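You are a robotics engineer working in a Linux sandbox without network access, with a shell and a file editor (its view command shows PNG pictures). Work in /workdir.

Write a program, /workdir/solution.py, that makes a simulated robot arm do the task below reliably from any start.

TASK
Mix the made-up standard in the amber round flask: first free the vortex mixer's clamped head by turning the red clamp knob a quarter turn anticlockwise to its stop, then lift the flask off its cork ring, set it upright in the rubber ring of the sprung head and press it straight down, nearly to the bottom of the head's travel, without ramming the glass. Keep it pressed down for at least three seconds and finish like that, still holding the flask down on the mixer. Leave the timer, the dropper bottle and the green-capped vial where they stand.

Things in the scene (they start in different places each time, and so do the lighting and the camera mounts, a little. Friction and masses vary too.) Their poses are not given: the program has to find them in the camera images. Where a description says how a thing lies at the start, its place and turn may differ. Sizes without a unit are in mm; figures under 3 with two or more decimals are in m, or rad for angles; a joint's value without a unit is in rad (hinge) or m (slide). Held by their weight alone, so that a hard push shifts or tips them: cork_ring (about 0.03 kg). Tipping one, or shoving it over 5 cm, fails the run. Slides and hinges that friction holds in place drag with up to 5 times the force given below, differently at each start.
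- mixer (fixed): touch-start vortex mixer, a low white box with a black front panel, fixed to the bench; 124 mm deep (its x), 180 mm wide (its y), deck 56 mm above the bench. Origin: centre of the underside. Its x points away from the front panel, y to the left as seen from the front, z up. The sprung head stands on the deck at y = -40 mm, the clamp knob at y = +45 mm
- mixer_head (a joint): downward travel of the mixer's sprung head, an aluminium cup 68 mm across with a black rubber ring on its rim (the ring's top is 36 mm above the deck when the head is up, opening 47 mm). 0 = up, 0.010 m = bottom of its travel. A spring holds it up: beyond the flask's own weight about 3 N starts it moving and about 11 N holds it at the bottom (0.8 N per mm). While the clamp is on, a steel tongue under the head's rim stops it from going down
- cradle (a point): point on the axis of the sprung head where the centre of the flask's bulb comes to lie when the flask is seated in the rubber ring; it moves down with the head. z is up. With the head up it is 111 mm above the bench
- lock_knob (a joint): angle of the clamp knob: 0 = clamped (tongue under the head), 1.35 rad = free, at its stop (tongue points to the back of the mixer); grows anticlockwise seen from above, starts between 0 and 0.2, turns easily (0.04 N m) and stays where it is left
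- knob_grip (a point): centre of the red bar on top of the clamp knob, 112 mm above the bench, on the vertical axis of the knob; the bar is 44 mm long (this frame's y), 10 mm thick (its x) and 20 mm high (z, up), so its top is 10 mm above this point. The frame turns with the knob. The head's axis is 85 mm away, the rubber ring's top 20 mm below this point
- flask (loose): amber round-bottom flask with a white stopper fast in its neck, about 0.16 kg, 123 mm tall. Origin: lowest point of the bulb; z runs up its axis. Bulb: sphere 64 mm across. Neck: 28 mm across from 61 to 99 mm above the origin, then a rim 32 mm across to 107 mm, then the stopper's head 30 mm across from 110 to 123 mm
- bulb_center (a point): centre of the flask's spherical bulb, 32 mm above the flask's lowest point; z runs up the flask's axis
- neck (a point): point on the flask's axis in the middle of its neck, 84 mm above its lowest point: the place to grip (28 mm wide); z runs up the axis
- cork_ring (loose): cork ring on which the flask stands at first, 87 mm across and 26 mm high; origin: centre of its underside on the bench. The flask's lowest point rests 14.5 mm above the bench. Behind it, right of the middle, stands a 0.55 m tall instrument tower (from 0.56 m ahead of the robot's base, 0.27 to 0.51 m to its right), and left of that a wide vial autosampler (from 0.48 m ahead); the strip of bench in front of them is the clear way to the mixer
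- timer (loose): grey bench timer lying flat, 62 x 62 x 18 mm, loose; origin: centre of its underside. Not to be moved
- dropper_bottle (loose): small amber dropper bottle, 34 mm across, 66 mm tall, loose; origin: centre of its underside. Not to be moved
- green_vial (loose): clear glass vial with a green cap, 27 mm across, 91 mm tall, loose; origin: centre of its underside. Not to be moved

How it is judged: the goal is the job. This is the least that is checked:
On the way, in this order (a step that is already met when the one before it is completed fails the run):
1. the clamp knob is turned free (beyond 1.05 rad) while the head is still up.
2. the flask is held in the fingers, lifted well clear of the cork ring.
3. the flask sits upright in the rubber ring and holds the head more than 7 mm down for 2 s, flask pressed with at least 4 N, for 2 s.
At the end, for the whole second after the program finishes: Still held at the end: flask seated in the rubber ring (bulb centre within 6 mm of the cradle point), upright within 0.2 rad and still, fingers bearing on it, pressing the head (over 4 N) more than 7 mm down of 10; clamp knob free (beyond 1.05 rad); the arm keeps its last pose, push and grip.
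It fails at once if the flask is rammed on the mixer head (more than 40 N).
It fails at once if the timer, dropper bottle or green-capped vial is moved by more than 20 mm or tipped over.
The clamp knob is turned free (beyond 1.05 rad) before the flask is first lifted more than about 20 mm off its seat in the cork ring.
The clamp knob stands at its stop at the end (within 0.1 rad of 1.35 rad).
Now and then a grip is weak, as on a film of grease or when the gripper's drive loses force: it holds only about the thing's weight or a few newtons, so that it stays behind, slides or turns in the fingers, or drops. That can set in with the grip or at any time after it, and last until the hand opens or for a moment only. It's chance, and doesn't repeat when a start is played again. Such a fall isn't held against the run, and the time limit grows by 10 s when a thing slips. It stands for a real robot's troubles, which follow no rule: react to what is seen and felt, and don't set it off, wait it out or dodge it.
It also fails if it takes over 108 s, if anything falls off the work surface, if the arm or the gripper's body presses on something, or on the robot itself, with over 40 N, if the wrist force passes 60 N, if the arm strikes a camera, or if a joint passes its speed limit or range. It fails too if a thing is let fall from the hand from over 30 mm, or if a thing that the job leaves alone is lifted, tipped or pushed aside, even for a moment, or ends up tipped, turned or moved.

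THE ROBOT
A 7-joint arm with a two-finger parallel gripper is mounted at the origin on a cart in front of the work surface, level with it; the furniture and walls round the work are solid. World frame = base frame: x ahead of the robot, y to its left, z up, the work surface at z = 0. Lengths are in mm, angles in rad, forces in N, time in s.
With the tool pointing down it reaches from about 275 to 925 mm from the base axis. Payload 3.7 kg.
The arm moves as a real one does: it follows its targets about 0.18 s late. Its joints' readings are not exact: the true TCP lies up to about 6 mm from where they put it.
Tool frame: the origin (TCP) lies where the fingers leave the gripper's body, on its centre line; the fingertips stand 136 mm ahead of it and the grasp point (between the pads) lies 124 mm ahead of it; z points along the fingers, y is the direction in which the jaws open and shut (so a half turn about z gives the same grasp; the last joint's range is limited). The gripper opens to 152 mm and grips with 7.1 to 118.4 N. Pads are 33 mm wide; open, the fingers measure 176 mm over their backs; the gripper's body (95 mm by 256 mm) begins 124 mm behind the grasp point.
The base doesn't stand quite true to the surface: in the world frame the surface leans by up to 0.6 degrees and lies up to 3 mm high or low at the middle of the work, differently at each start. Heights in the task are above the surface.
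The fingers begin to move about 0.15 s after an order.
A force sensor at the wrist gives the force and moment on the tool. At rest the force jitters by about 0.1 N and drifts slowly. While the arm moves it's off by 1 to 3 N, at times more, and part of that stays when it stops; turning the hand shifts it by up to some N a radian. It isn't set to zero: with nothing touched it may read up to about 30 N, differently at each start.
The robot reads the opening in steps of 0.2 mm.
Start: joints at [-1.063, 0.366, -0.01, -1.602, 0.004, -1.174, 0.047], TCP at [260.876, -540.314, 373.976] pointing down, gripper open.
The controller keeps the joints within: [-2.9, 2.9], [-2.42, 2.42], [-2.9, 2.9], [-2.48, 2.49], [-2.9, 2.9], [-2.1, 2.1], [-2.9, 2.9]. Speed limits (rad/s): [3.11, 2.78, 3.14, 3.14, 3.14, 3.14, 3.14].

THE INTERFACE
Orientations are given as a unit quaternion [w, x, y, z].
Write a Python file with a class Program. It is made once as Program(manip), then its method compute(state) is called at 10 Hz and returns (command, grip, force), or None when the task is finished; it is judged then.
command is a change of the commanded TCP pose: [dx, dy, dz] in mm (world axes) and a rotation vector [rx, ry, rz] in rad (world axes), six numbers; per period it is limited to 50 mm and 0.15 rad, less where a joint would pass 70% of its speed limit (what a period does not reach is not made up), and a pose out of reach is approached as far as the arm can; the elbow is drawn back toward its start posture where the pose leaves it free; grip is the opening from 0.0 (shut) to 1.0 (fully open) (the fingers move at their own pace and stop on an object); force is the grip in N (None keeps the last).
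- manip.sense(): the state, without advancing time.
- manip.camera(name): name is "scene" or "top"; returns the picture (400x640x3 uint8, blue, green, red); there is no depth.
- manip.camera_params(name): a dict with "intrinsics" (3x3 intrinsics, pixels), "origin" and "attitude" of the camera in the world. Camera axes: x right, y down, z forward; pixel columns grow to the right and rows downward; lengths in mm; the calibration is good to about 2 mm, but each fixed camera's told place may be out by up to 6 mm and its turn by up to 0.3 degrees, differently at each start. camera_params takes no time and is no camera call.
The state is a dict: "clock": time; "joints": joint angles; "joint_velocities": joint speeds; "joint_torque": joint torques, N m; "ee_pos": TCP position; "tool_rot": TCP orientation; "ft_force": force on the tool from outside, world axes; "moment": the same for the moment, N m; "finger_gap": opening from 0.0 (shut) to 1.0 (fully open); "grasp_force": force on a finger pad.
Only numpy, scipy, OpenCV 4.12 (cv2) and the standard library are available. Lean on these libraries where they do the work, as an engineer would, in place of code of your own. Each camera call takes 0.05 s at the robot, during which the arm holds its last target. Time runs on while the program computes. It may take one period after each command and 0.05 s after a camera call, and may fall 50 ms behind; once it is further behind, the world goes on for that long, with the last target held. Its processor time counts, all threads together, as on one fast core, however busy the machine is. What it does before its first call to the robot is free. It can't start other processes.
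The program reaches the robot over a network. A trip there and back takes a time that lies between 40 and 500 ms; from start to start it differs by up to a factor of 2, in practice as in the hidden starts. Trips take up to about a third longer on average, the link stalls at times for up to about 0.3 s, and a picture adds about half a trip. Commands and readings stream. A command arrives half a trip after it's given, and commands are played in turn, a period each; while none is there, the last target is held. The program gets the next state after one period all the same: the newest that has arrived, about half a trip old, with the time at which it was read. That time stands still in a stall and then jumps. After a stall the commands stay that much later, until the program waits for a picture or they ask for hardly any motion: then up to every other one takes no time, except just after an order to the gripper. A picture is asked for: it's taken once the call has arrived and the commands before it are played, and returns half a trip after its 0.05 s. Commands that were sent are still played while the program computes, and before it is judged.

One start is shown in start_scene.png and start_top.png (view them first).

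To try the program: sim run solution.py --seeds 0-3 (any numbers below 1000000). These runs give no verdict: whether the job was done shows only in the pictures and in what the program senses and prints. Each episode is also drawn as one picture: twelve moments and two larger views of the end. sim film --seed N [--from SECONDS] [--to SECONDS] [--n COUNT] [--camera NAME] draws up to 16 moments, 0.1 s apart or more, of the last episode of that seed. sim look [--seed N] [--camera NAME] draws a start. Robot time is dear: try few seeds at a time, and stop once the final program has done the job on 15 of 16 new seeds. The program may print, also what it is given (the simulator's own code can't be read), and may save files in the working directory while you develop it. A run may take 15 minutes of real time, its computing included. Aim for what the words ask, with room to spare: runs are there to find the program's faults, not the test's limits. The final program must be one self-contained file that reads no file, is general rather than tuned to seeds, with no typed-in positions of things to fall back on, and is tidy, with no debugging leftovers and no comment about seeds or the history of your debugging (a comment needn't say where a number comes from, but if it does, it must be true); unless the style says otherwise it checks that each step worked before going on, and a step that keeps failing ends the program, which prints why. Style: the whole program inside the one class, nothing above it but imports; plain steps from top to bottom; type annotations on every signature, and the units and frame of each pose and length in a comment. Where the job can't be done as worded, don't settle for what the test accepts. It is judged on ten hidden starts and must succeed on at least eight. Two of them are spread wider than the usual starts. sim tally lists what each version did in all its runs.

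```bash
cd /workdir; ls -la; sim --help; nproc; python3 -V
```

View /workdir/start_scene.png

View /workdir/start_top.png

```text
total 672
drwxr-xr-x  3 agent agent   4096 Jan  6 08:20 .
drwxr-xr-x 23 root  root    4096 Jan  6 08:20 ..
drwxr-xr-x  2 agent agent   4096 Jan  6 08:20 pics
-rw-r--r--  1 agent agent 386356 Jan  1  1970 start_scene.png
-rw-r--r--  1 agent agent 285574 Jan  1  1970 start_top.png
usage: sim [-h] {run,look,film,tally} ...

positional arguments:
  {run,look,film,tally}

options:
  -h, --help            show this help message and exit
4
Python 3.13.15
```

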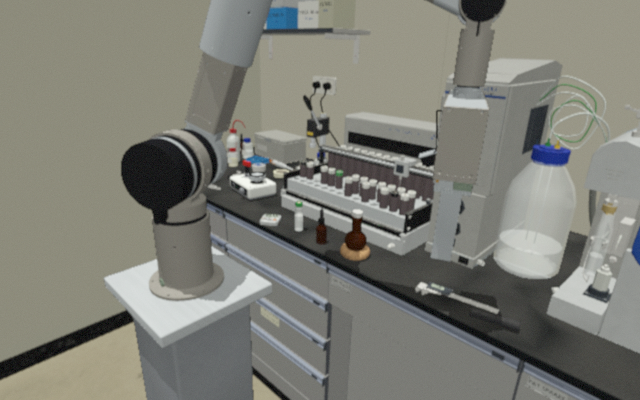

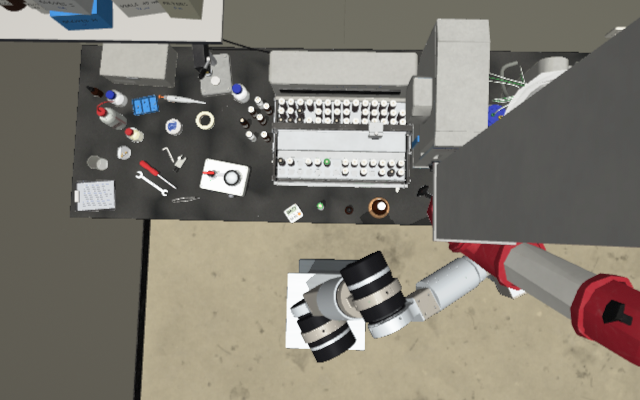

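```bash
cd /workdir; for c in run look film tally; do sim $c --help; done; ls pics; python3 -c "
import cv2
for n,(x0,y0,x1,y1) in dict(scene=(210,140,390,270),top=(185,135,405,235)).items():
    im=cv2.imread(f'start_{n}.png');cv2.imwrite(f'z_{n}.png',cv2.resize(im[y0:y1,x0:x1],None,fx=7,fy=7,interpolation=cv2.INTER_CUBIC))
"; pip list 2>/dev/null
```

View /workdir/z_scene.png

View /workdir/z_top.png

```text
usage: sim run [-h] [--seeds SEEDS] [--film] program

positional arguments:
  program

options:
  -h, --help     show this help message and exit
  --seeds SEEDS
  --film
usage: sim look [-h] [--seed SEED] [--camera CAMERA]

options:
  -h, --help       show this help message and exit
  --seed SEED
  --camera CAMERA
usage: sim film [-h] [--seed SEED] [--from START] [--to STOP] [--n N]
                [--camera CAMERA]

options:
  -h, --help       show this help message and exit
  --seed SEED
  --from START
  --to STOP
  --n N
  --camera CAMERA
usage: sim tally [-h] [program]

positional arguments:
  program

options:
  -h, --help  show this help message and exit
```

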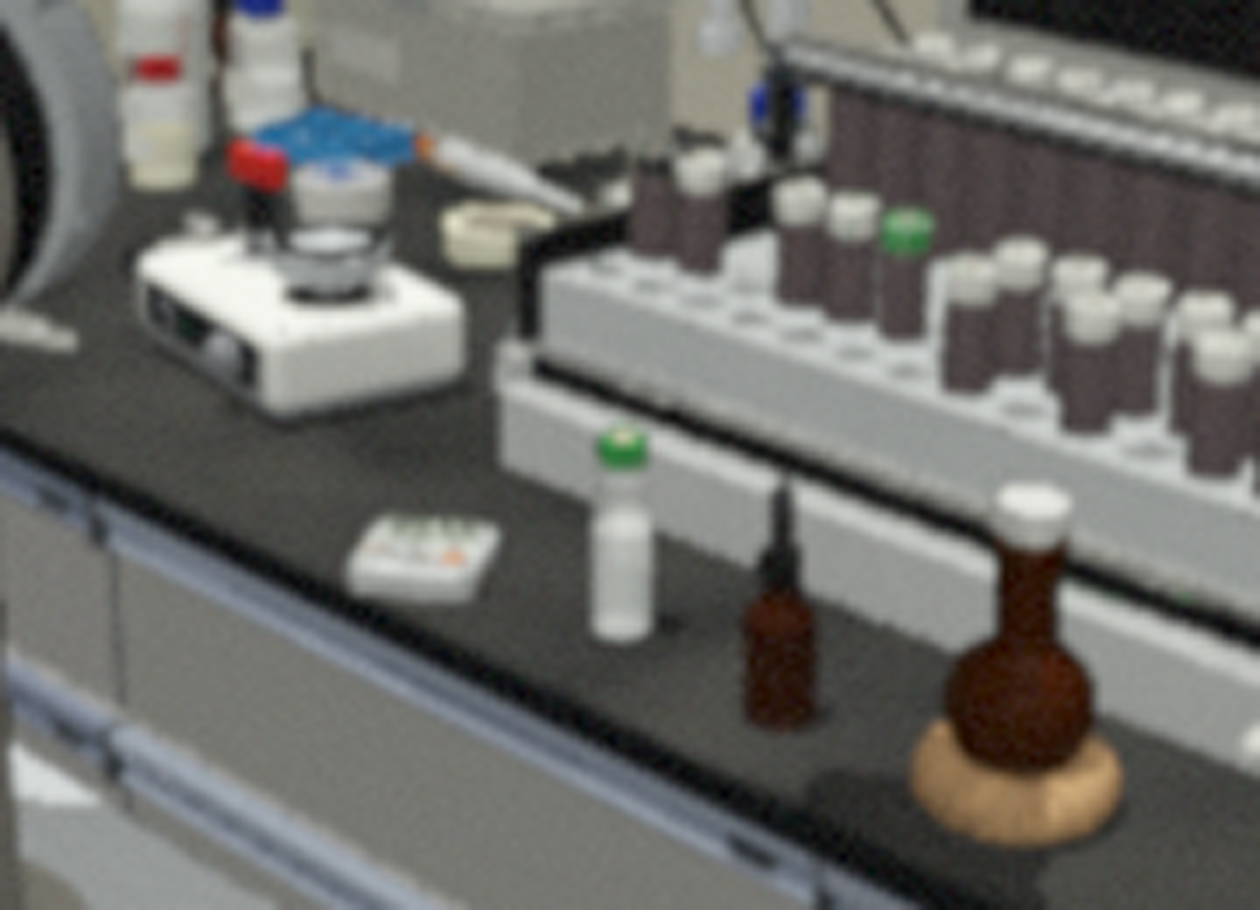

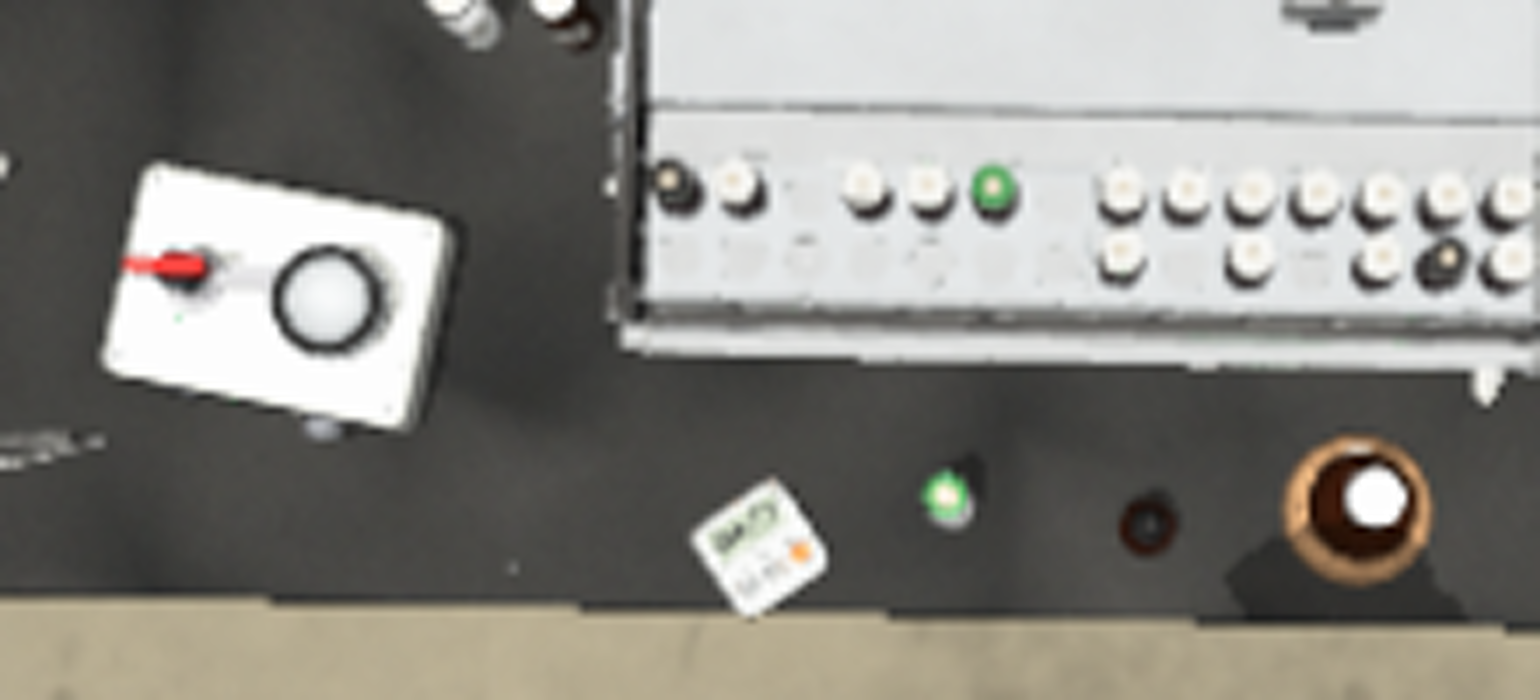

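```bash
cd /workdir; mkdir -p d; cat > grab.py <<'E'
import numpy as np, pickle, time, os
class Program:
    def __init__(s,m): s.m=m
    def compute(s,st):
        d={'st':st}
        for n in('scene','top'):
            d[n]=[s.m.camera(n) for _ in range(2)]; d[n+'_p']=s.m.camera_params(n)
        print(st, s.m.sense()['clock'], d['scene_p'], d['top_p'])
        pickle.dump(d,open('d/g_%d.pkl'%time.time_ns(),'wb'))
        return None
E
time sim run grab.py --seeds 0-7; ls d pics
```

```text
seed 0: ran (2.41 s)
  peaks (forces smoothed over 0.04 s; joint_speed as a share of its limit): {'wrist_N': 0.03, 'joint_speed': 0.0}
  printed:
    {'clock': 0.0, 'joints': array([-1.06319837,  0.36685528, -0.00999553, -1.6025743 ,  0.00403143,
           -1.17370795,  0.04680612]), 'joint_velocities': array([-7.73005290e-04, -3.34358120e-04, -5.98067537e-04,  5.53544024e-05,
            6.40322855e-04,  9.13740959e-04,  5.85000347e-05]), 'joint_torque': array([-1.82902871e-01, -4.96515942e+01, -2.49860024e+00,  2.12624742e+01,
           -1.15149639e+00, -1.41194643e-03,  9.66214975e-03]), 'ee_pos': array([ 260.81508491, -540.0151293 ,  373.2614123 ]), 'tool_rot': array([-4.31465472e-04,  8.47015842e-01, -5.31567096e-01, -6.32311985e-04]), 'ft_force': array([  7.24590921,  14.16288529, -23.73790251]), 'moment': array([ 0.44198932, -0.02411831,  0.11899873]), 'grasp_force': 0.0, 'finger_gap': 1.0000655823714586} 1.0333 {'intrinsics': array([[406.33884116,   0.        , 311.30168752],
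           [  0.        , 406.33884116, 201.15016974],
           [  0.        ,   0.        ,   1.        ]]), 'origin': array([-424.31923356, -858.17830089,  551.27672033]), 'attitude': array([-0.52939808,  0.74861419, -0.33651917,  0.21463763])} {'intrinsics': array([[468.08768013,   0.        , 330.24765986],
           [  0.        , 468.08768013, 194.13732649],
           [  0.        ,   0.        ,   1.        ]]), 'origin': array([ 311.19879071,  -24.96090845, 1896.56335548]), 'attitude': array([-0.04484332,  0.70661667, -0.70572529,  0.02517498])}
seed 1: ran (2.66 s)
  peaks (forces smoothed over 0.04 s; joint_speed as a share of its limit): {'wrist_N': 0.08, 'joint_speed': 0.0}
  printed:
    {'clock': 0.0, 'joints': array([-1.06320892,  0.36685991, -0.01001056, -1.6025775 ,  0.00402674,
           -1.17369612,  0.04679832]), 'joint_velocities': array([-7.42457444e-04, -8.47278932e-05,  1.05162717e-03,  9.77610249e-04,
            3.34283125e-04,  3.02554791e-05,  5.19668971e-04]), 'joint_torque': array([ 3.36259907e-01, -4.97224354e+01, -2.25085884e+00,  2.12541924e+01,
           -1.09414726e+00, -1.23892443e-02,  9.59650285e-03]), 'ee_pos': array([ 260.80155   , -540.02279468,  373.25823668]), 'tool_rot': array([-4.26224058e-04,  8.47011862e-01, -5.31573442e-01, -6.32934027e-04]), 'ft_force': array([  2.17435749, -13.3334504 ,  -6.11659446]), 'moment': array([ 0.03439953, -0.0025346 ,  0.00474444]), 'grasp_force': 0.0, 'finger_gap': 1.0000655823714586} 1.2667 {'intrinsics': array([[406.33884116,   0.        , 311.30168752],
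           [  0.        , 406.33884116, 201.15016974],
           [  0.        ,   0.        ,   1.        ]]), 'origin': array([-403.60835804, -836.40589542,  563.60502005]), 'attitude': array([-0.52197341,  0.7552057 , -0.32890558,  0.22142547])} {'intrinsics': array([[468.08768013,   0.        , 330.24765986],
           [  0.        , 468.08768013, 194.13732649],
           [  0.        ,   0.        ,   1.        ]]), 'origin': array([ 326.29802397,  -24.05962903, 1890.76786163]), 'attitude': array([ 0.03270982, -0.69942481,  0.71371275, -0.01868458])}
seed 2: ran (2.55 s)
  peaks (forces smoothed over 0.04 s; joint_speed as a share of its limit): {'wrist_N': 0.03, 'joint_speed': 0.0}
  printed:
    {'clock': 0.0, 'joints': array([-1.0631853 ,  0.36685882, -0.00999611, -1.60257457,  0.00402924,
           -1.17369453,  0.04680097]), 'joint_velocities': array([ 0.00053255,  0.00027571,  0.00059755, -0.00081514,  0.00041509,
            0.00046977,  0.00017145]), 'joint_torque': array([-3.04550418e-01, -4.96347176e+01, -2.56667942e+00,  2.12656838e+01,
           -1.15975182e+00, -6.15025817e-03, -1.74187330e-03]), 'ee_pos': array([ 260.82319509, -540.01546679,  373.25930406]), 'tool_rot': array([-4.28116636e-04,  8.47020769e-01, -5.31559252e-01, -6.28682218e-04]), 'ft_force': array([ -0.53964576,  -5.21936328, -20.32639955]), 'moment': array([ 0.1476359 , -0.29386802,  0.07050327]), 'grasp_force': 0.0, 'finger_gap': 1.0000655823714586} 1.1667 {'intrinsics': array([[406.33884116,   0.        , 311.30168752],
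           [  0.        , 406.33884116, 201.15016974],
           [  0.        ,   0.        ,   1.        ]]), 'origin': array([-430.06182077, -859.26543523,  553.64044213]), 'attitude': array([-0.52343651,  0.75492398, -0.32487299,  0.22485896])} {'intrinsics': array([[468.08768013,   0.        , 330.24765986],
           [  0.        , 468.08768013, 194.13732649],
           [  0.        ,   0.        ,   1.        ]]), 'origin': array([ 293.54240051,  -45.9264499 , 1917.14675983]), 'attitude': array([ 0.04699756, -0.69510292,  0.71700886, -0.02283555])}
seed 3: ran (2.21 s)
  peaks (forces smoothed over 0.04 s; joint_speed as a share of its limit): {'wrist_N': 0.03, 'joint_speed': 0.0}
  printed:
    {'clock': 0.0, 'joints': array([-1.06318416,  0.36686338, -0.00999338, -1.60257166,  0.00404117,
           -1.17369314,  0.0468023 ]), 'joint_velocities': array([ 6.70981124e-05,  4.31259199e-04, -2.55358417e-04, -7.00829159e-04,
           -7.68468455e-05, -6.85258418e-04, -4.82264915e-05]), 'joint_torque': array([-4.77603506e-01, -6.70062785e+01, -2.73864536e+00,  2.11504982e+01,
           -1.18114345e+00, -3.10075995e-02,  1.16323401e-02]), 'ee_pos': array([ 260.82873902, -540.01483969,  373.25706372]), 'tool_rot': array([-4.33379296e-04,  8.47020168e-01, -5.31560208e-01, -6.25873787e-04]), 'ft_force': array([ 6.6337494 , -0.12485745,  0.42773365]), 'moment': array([-0.00687678, -0.0883803 ,  0.04888389]), 'grasp_force': 0.0, 'finger_gap': 1.0000655823714586} 0.85 {'intrinsics': array([[406.33884116,   0.        , 311.30168752],
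           [  0.        , 406.33884116, 201.15016974],
           [  0.        ,   0.        ,   1.        ]]), 'origin': array([-425.07075797, -845.32906201,  552.3335957 ]), 'attitude': array([-0.52414953,  0.75964656, -0.30729326,  0.23189487])} {'intrinsics': array([[468.08768013,   0.        , 330.24765986],
           [  0.        , 468.08768013, 194.13732649],
           [  0.        ,   0.        ,   1.        ]]), 'origin': array([ 293.19075065,  -38.54936459, 1909.07180392]), 'attitude': array([ 0.04383179, -0.70139175,  0.71101477, -0.02421542])}
seed 4: ran (2.51 s)
  peaks (forces smoothed over 0.04 s; joint_speed as a share of its limit): {'wrist_N': 0.05, 'joint_speed': 0.0}
  printed:
    {'clock': 0.0, 'joints': array([-1.06320656,  0.36686165, -0.01000712, -1.60257004,  0.0040284 ,
           -1.17369665,  0.04679353]), 'joint_velocities': array([-0.00016602, -0.00037656, -0.00039905,  0.00030032,  0.00037786,
           -0.00040647,  0.00010776]), 'joint_torque': array([ 2.88299651e-01, -4.98733899e+01, -2.31716838e+00,  2.86050761e+01,
           -1.11176854e+00, -6.09387088e-03, -4.14353945e-03]), 'ee_pos': array([ 260.80656192, -540.02429017,  373.25996146]), 'tool_rot': array([-4.26155212e-04,  8.47014454e-01, -5.31569314e-01, -6.30007838e-04]), 'ft_force': array([-16.39856019,  -1.28222622,  -5.01165792]), 'moment': array([-0.06030395,  0.44210985,  0.11470211]), 'grasp_force': 0.0, 'finger_gap': 1.0000655823714586} 1.125 {'intrinsics': array([[406.33884116,   0.        , 311.30168752],
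           [  0.        , 406.33884116, 201.15016974],
           [  0.        ,   0.        ,   1.        ]]), 'origin': array([-409.60706201, -831.88199626,  587.29120112]), 'attitude': array([-0.51092074,  0.76238765, -0.329505  ,  0.22170141])} {'intrinsics': array([[468.08768013,   0.        , 330.24765986],
           [  0.        , 468.08768013, 194.13732649],
           [  0.        ,   0.        ,   1.        ]]), 'origin': array([ 323.92239359,  -23.55873307, 1890.13581282]), 'attitude': array([ 0.03919081, -0.69422288,  0.7181743 , -0.02728257])}
seed 5: ran (2.49 s)
  peaks (forces smoothed over 0.04 s; joint_speed as a share of its limit): {'wrist_N': 0.05, 'joint_speed': 0.0}
  printed:
    {'clock': 0.0, 'joints': array([-1.06318972,  0.36685303, -0.00999994, -1.60258226,  0.00403479,
           -1.17370706,  0.04679246]), 'joint_velocities': array([-0.0004542 , -0.00069194,  0.00020993,  0.00017681, -0.00040565,
           -0.00153495, -0.00043159]), 'joint_torque': array([-2.75912734e-01, -4.95043965e+01, -2.51792411e+00,  2.12846672e+01,
           -1.16337762e+00,  3.35188769e-03,  1.38868301e-02]), 'ee_pos': array([ 260.81651016, -540.01007769,  373.25959255]), 'tool_rot': array([-4.33315945e-04,  8.47020324e-01, -5.31559950e-01, -6.34026920e-04]), 'ft_force': array([  3.33920691, -16.69414258,  -3.22868113]), 'moment': array([-1.13903794, -0.13836843, -0.45071849]), 'grasp_force': 0.0, 'finger_gap': 1.0000655823714586} 1.1083 {'intrinsics': array([[406.33884116,   0.        , 311.30168752],
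           [  0.        , 406.33884116, 201.15016974],
           [  0.        ,   0.        ,   1.        ]]), 'origin': array([-417.41185443, -832.16585883,  546.60856445]), 'attitude': array([-0.53300463,  0.74458826, -0.33283921,  0.22519427])} {'intrinsics': array([[468.08768013,   0.        , 330.24765986],
           [  0.        , 468.08768013, 194.13732649],
           [  0.        ,   0.        ,   1.        ]]), 'origin': array([ 287.6119353 ,  -43.16515677, 1914.92979082]), 'attitude': array([ 0.04750365, -0.6984359 ,  0.7136104 , -0.02628488])}
seed 6: ran (2.3 s)
  peaks (forces smoothed over 0.04 s; joint_speed as a share of its limit): {'wrist_N': 0.03, 'joint_speed': 0.0}
  printed:
    {'clock': 0.0, 'joints': array([-1.06321012,  0.36685425, -0.01000877, -1.60257663,  0.00402224,
           -1.17369473,  0.04679944]), 'joint_velocities': array([ 7.30849174e-05, -4.09924966e-04, -4.60752911e-04,  8.73003769e-06,
            1.75214864e-04,  8.03415215e-05, -2.61862035e-04]), 'joint_torque': array([ 2.26967672e-01, -4.96394375e+01, -2.29937149e+00,  2.12637709e+01,
           -1.12290747e+00, -2.82749795e-03,  2.19090170e-03]), 'ee_pos': array([ 260.80105081, -540.02377484,  373.26210074]), 'tool_rot': array([-4.22780770e-04,  8.47012156e-01, -5.31572978e-01, -6.30339055e-04]), 'ft_force': array([-7.49055319, 18.77228249,  2.10922799]), 'moment': array([ 0.57203174,  0.29477921, -0.59159829]), 'grasp_force': 0.0, 'finger_gap': 1.0000655823714586} 0.9333 {'intrinsics': array([[406.33884116,   0.        , 311.30168752],
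           [  0.        , 406.33884116, 201.15016974],
           [  0.        ,   0.        ,   1.        ]]), 'origin': array([-402.52977038, -828.23794252,  585.86453077]), 'attitude': array([-0.52256863,  0.75334305, -0.3356235 ,  0.21622474])} {'intrinsics': array([[468.08768013,   0.        , 330.24765986],
           [  0.        , 468.08768013, 194.13732649],
           [  0.        ,   0.        ,   1.        ]]), 'origin': array([ 308.70963461,  -48.7642147 , 1920.62724406]), 'attitude': array([-0.0406332 ,  0.71427482, -0.69834122,  0.02190807])}
seed 7: ran (2.15 s)
  peaks (forces smoothed over 0.04 s; joint_speed as a share of its limit): {'wrist_N': 0.02, 'joint_speed': 0.0}
  printed:
    {'clock': 0.0, 'joints': array([-1.06318943,  0.36685927, -0.00999656, -1.60258237,  0.00403609,
           -1.17370369,  0.0467993 ]), 'joint_velocities': array([-5.69737681e-05,  1.72236038e-04,  8.98747661e-04, -3.67632039e-04,
            7.04168016e-05,  7.00355724e-04, -1.66986171e-05]), 'joint_torque': array([-4.35868784e-01, -4.96647705e+01, -2.65361411e+00,  2.12719029e+01,
           -1.18007171e+00, -1.99103253e-02,  1.03721678e-02]), 'ee_pos': array([ 260.81933716, -540.01044315,  373.25560011]), 'tool_rot': array([-4.35070821e-04,  8.47019284e-01, -5.31561605e-01, -6.34758961e-04]), 'ft_force': array([  3.93048281, -13.1981081 ,   1.48954608]), 'moment': array([-0.31557536, -0.10583286, -0.13161033]), 'grasp_force': 0.0, 'finger_gap': 1.0000655823714586} 0.8 {'intrinsics': array([[406.33884116,   0.        , 311.30168752],
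           [  0.        , 406.33884116, 201.15016974],
           [  0.        ,   0.        ,   1.        ]]), 'origin': array([-440.90304997, -852.8598761 ,  540.33549695]), 'attitude': array([-0.53460599,  0.74075516, -0.33539507,  0.23019205])} {'intrinsics': array([[468.08768013,   0.        , 330.24765986],
           [  0.        , 468.08768013, 194.13732649],
           [  0.        ,   0.        ,   1.        ]]), 'origin': array([ 303.1283521 ,  -31.4861828 , 1886.58125465]), 'attitude': array([ 0.03729363, -0.70059484,  0.71203426, -0.02798683])}
8 run
d:
g_1799223749994281865.pkl
g_1799223750547905509.pkl
g_1799223751164291527.pkl
g_1799223751646284134.pkl
g_1799223766053282215.pkl
g_1799223766605781556.pkl
g_1799223766985137570.pkl
g_1799223768785334687.pkl

pics:

real	0m33.507s
user	0m0.047s
sys	0m0.004s
```

```bash
cd /workdir; cat > mont.py <<'E'
import pickle,glob,cv2,numpy as np
fs=sorted(glob.glob('d/g_*'))
T=[];S=[]
for f in fs:
    d=pickle.load(open(f,'rb'))
    T.append(cv2.resize(d['top'][0][120:250,150:450],None,fx=3,fy=3,interpolation=cv2.INTER_CUBIC))
    S.append(cv2.resize(d['scene'][0][140:290,150:450],None,fx=3,fy=3,interpolation=cv2.INTER_CUBIC))
    print(np.std(d['top'][0].astype(float)-d['top'][1]),np.std(d['scene'][0].astype(float)-d['scene'][1]))
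for n,L in(('T',T),('S',S)):
    cv2.imwrite(f'm{n}.png',np.vstack([np.hstack(L[i:i+2]) for i in range(0,8,2)]))
E
python3 mont.py
```

View /workdir/mT.png

View /workdir/mS.png

```text
0.6329175730186671 2.5741617540053494
0.6267992309608873 2.204970714480915
0.6389350981529287 2.4815768804884843
0.6361157183508165 2.4522773075234623
0.628467119329129 2.3473267226382046
0.6421693954522002 2.3217848690587384
0.6421537916099173 2.498297743294283
0.6638917422408428 2.3228405425315737
```

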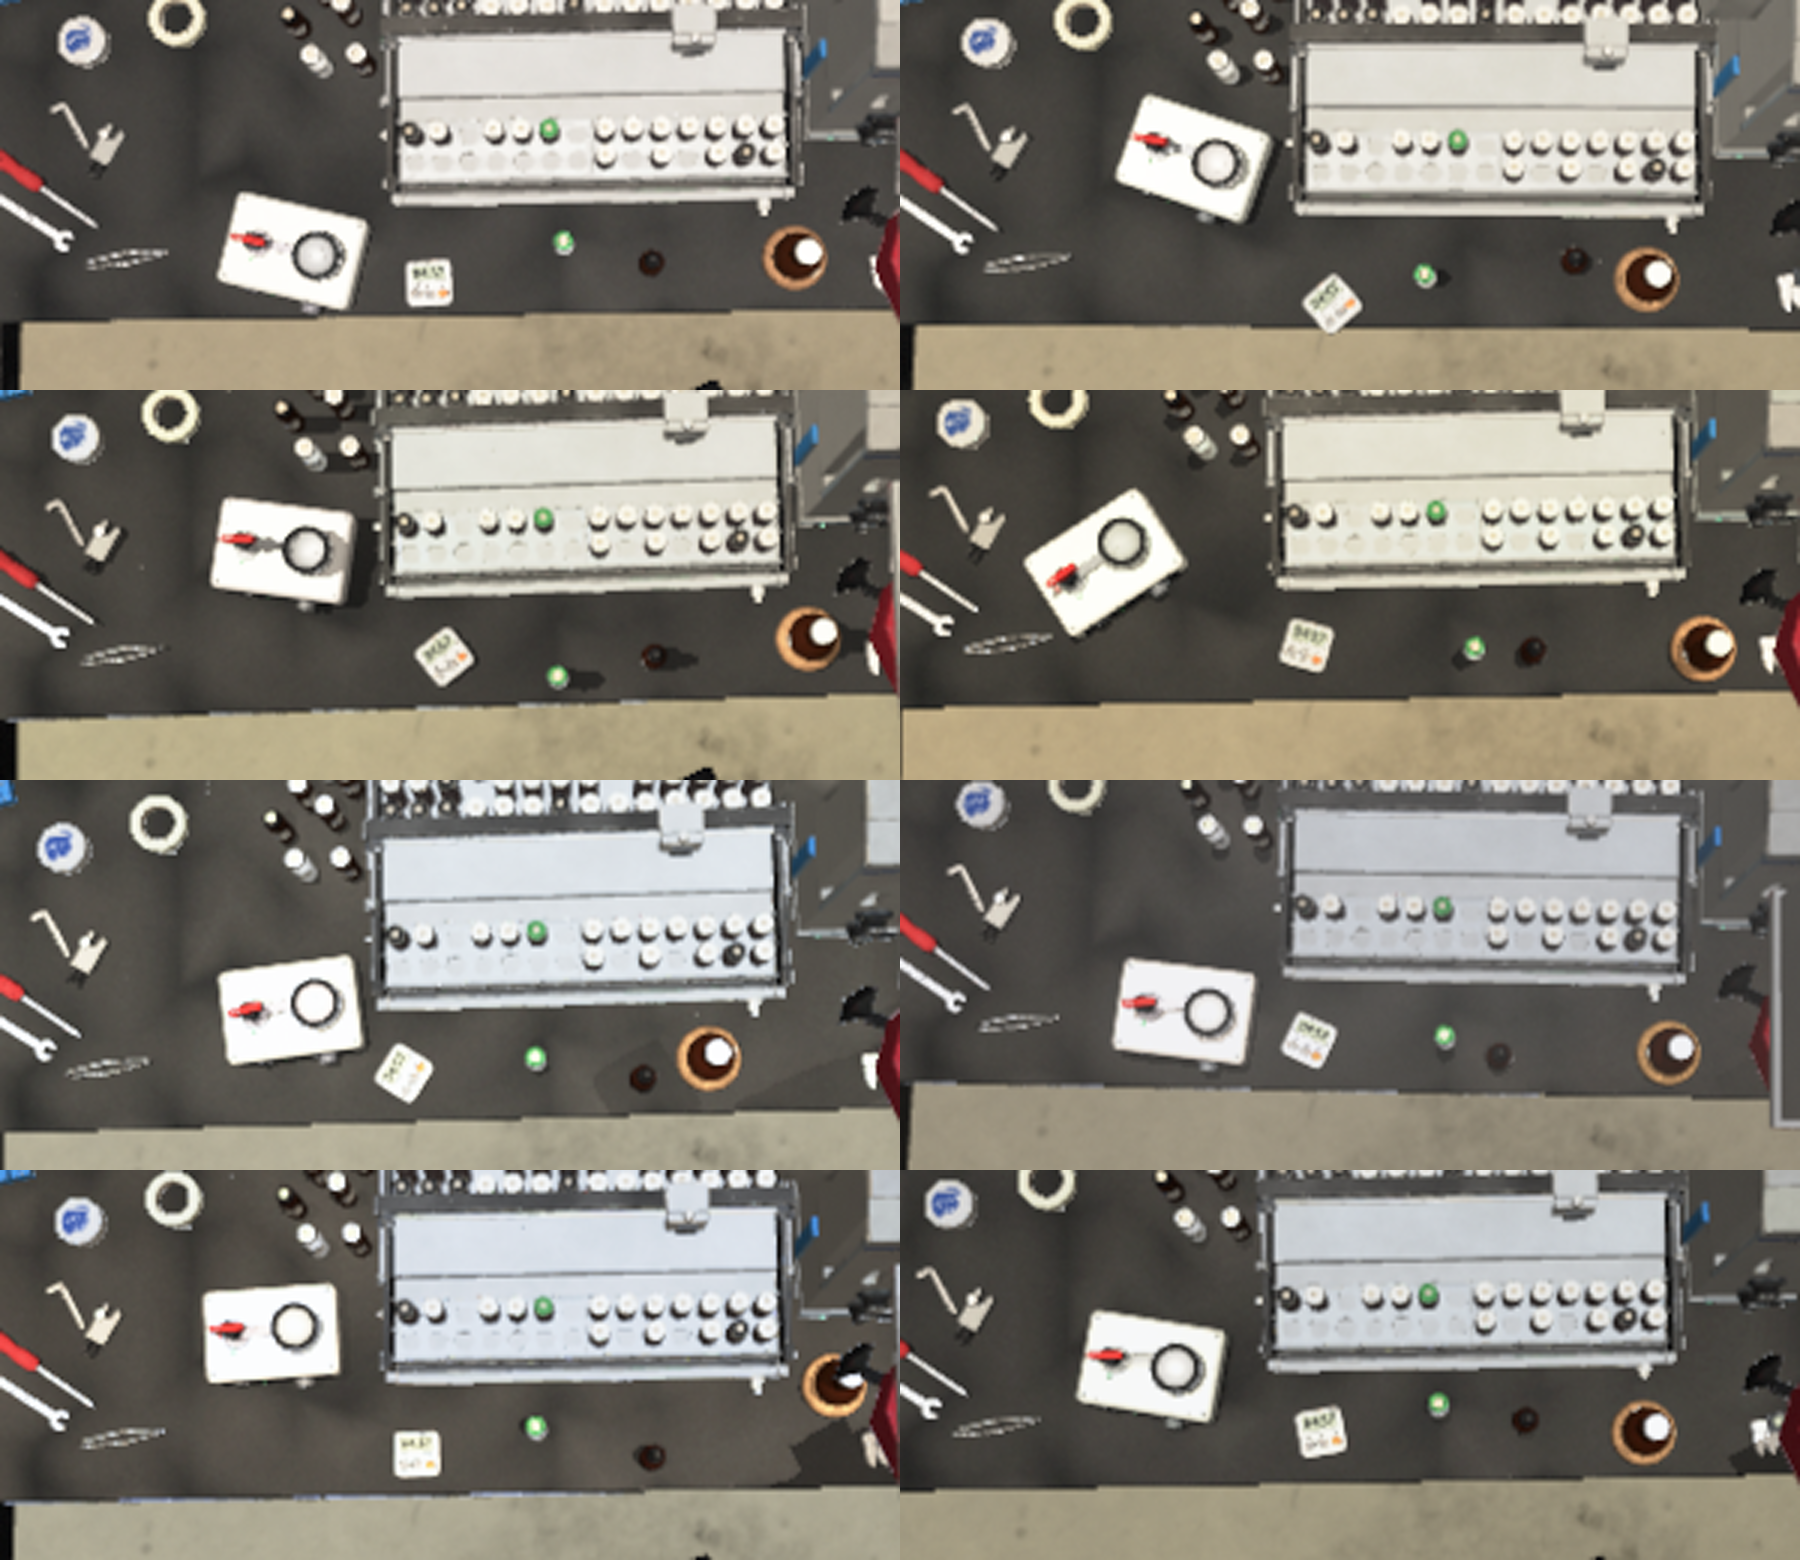

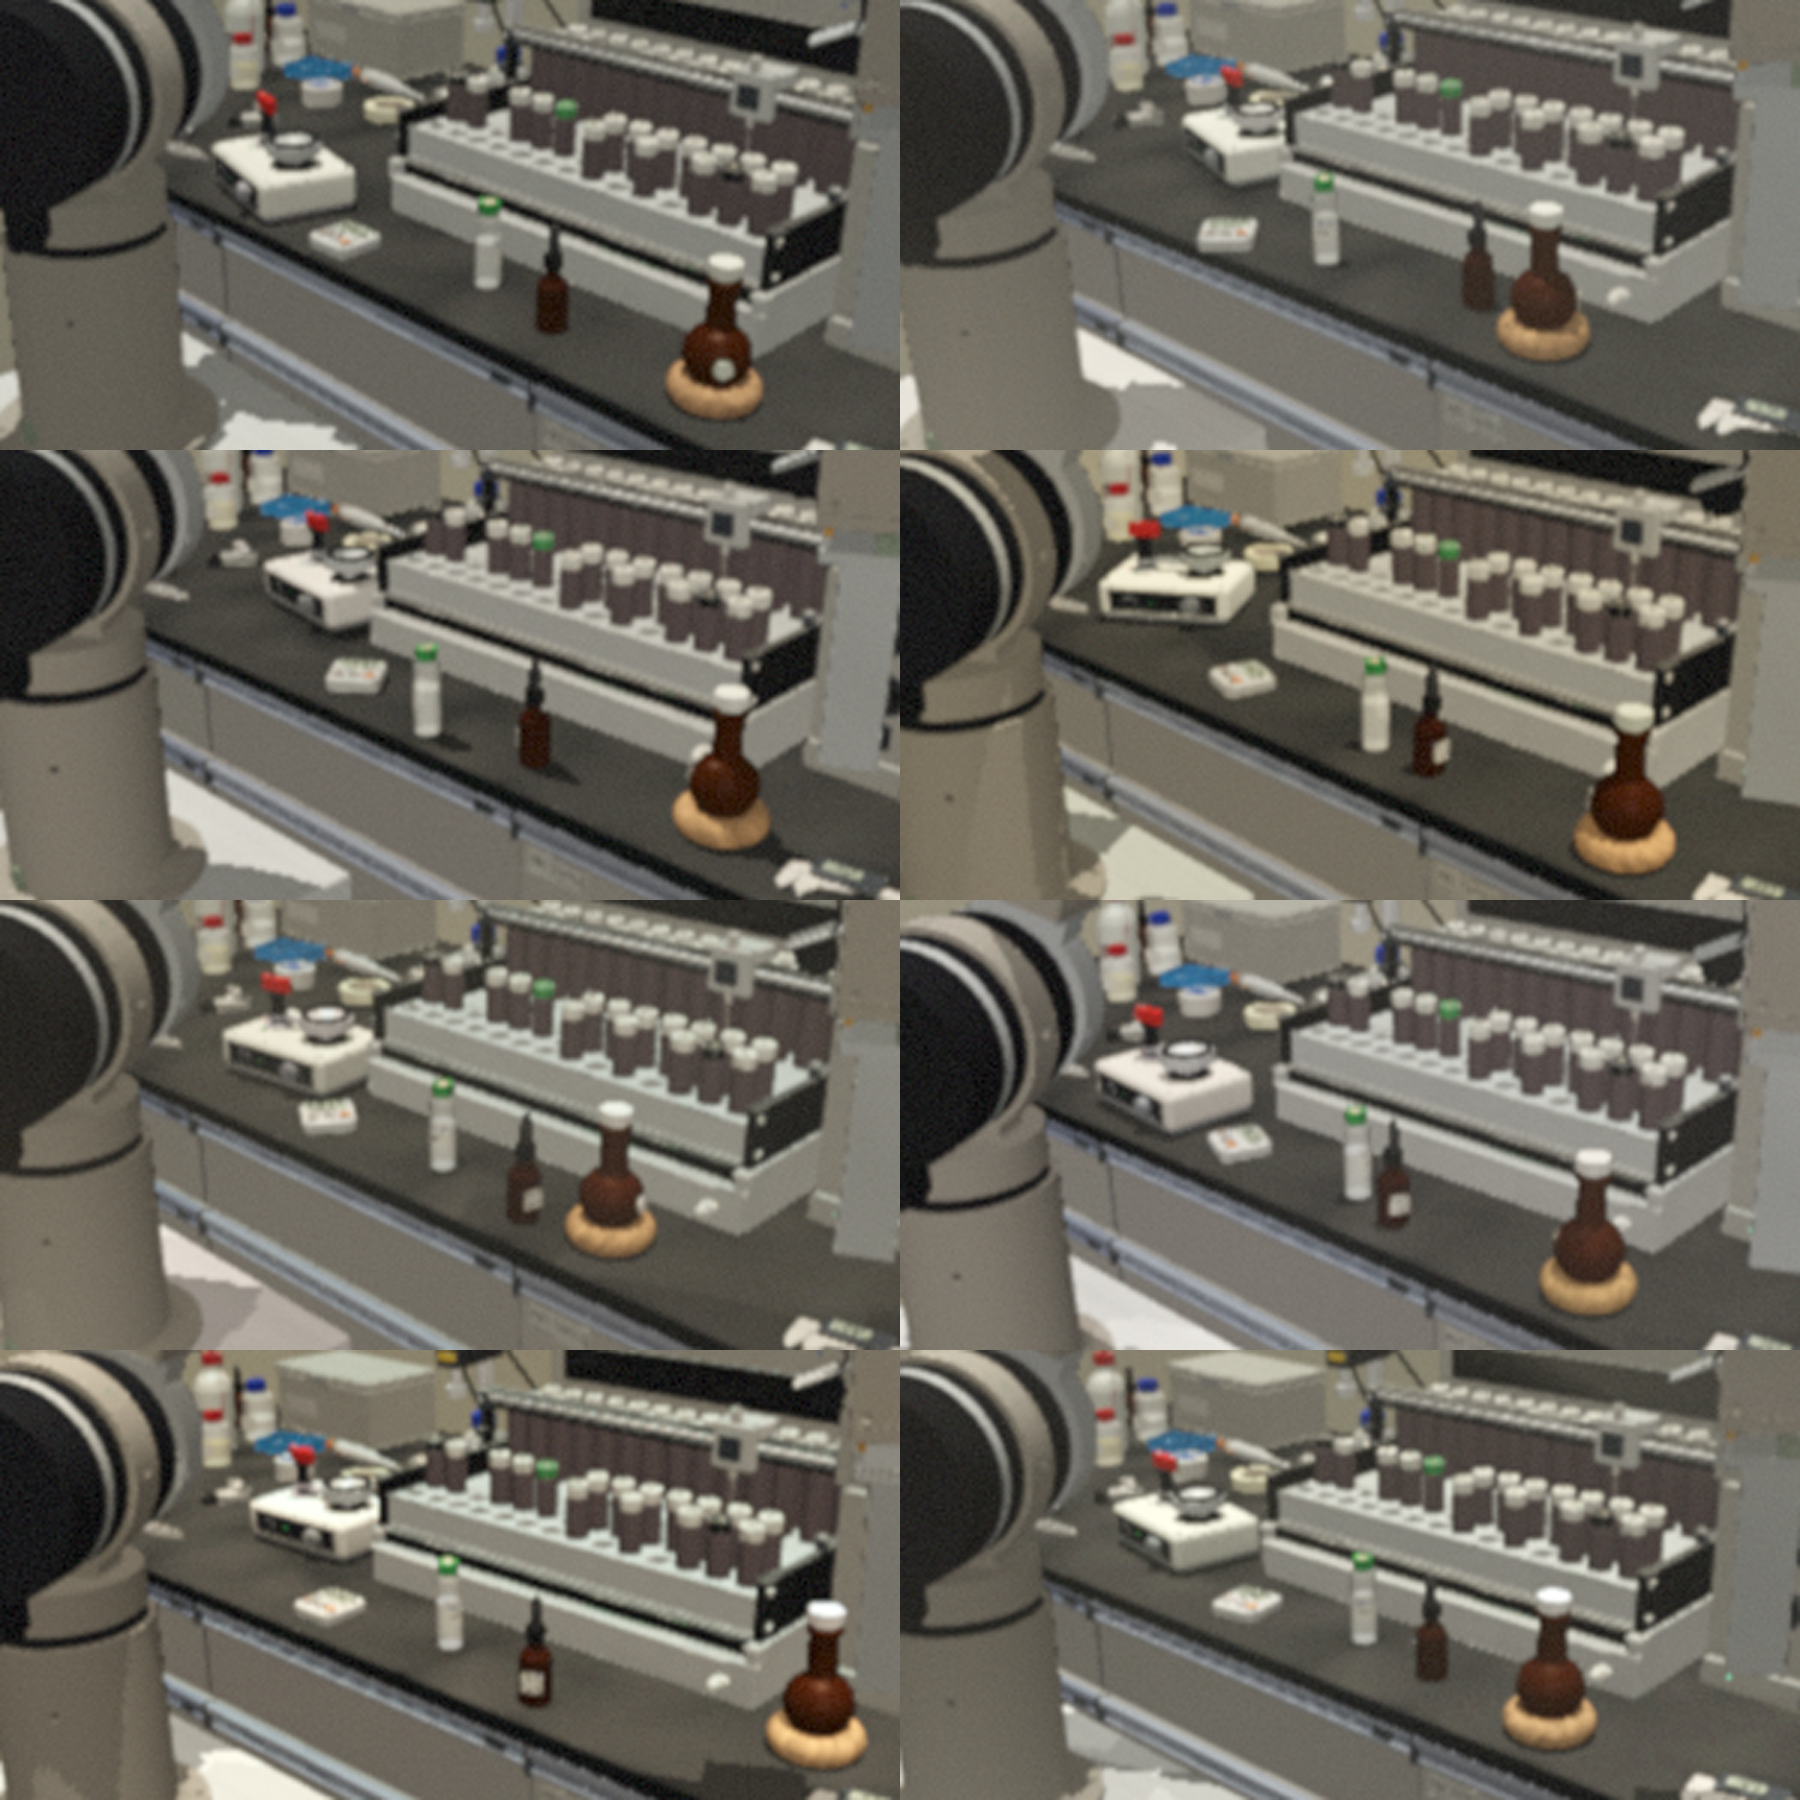

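```bash
cd /workdir; cat > rect.py <<'E'
import pickle,glob,cv2,numpy as np
from scipy.spatial.transform import Rotation as R
def plan(im,p,z,x0,x1,y0,y1,s=1.):
    Rm=R.from_quat(p['attitude'],scalar_first=True).as_matrix()
    A=np.array([[0,-1/s,x1],[-1/s,0,y1],[0,0,z]])-np.outer(p['origin'],[0,0,1])
    H=p['intrinsics']@Rm.T@A
    return cv2.warpPerspective(im,H,(int((y1-y0)*s),int((x1-x0)*s)),flags=cv2.INTER_CUBIC|cv2.WARP_INVERSE_MAP)
if __name__=='__main__':
  fs=sorted(glob.glob('d/g_*'))
  L=[]
  for f in fs[:4]:
    d=pickle.load(open(f,'rb'))
    a=plan(d['top'][0],d['top_p'],92,320,660,-400,560,1.5)
    for x in range(350,660,50): cv2.putText(a,str(x),(0,int((660-x)*1.5)),0,.4,(0,255,255))
    for y in range(-400,560,100): cv2.putText(a,'|'+str(y),(int((560-y)*1.5),500),0,.4,(0,255,255))
    L.append(a)
  cv2.imwrite('m.png',np.vstack(L))
E
python3 rect.py
```

View /workdir/m.png

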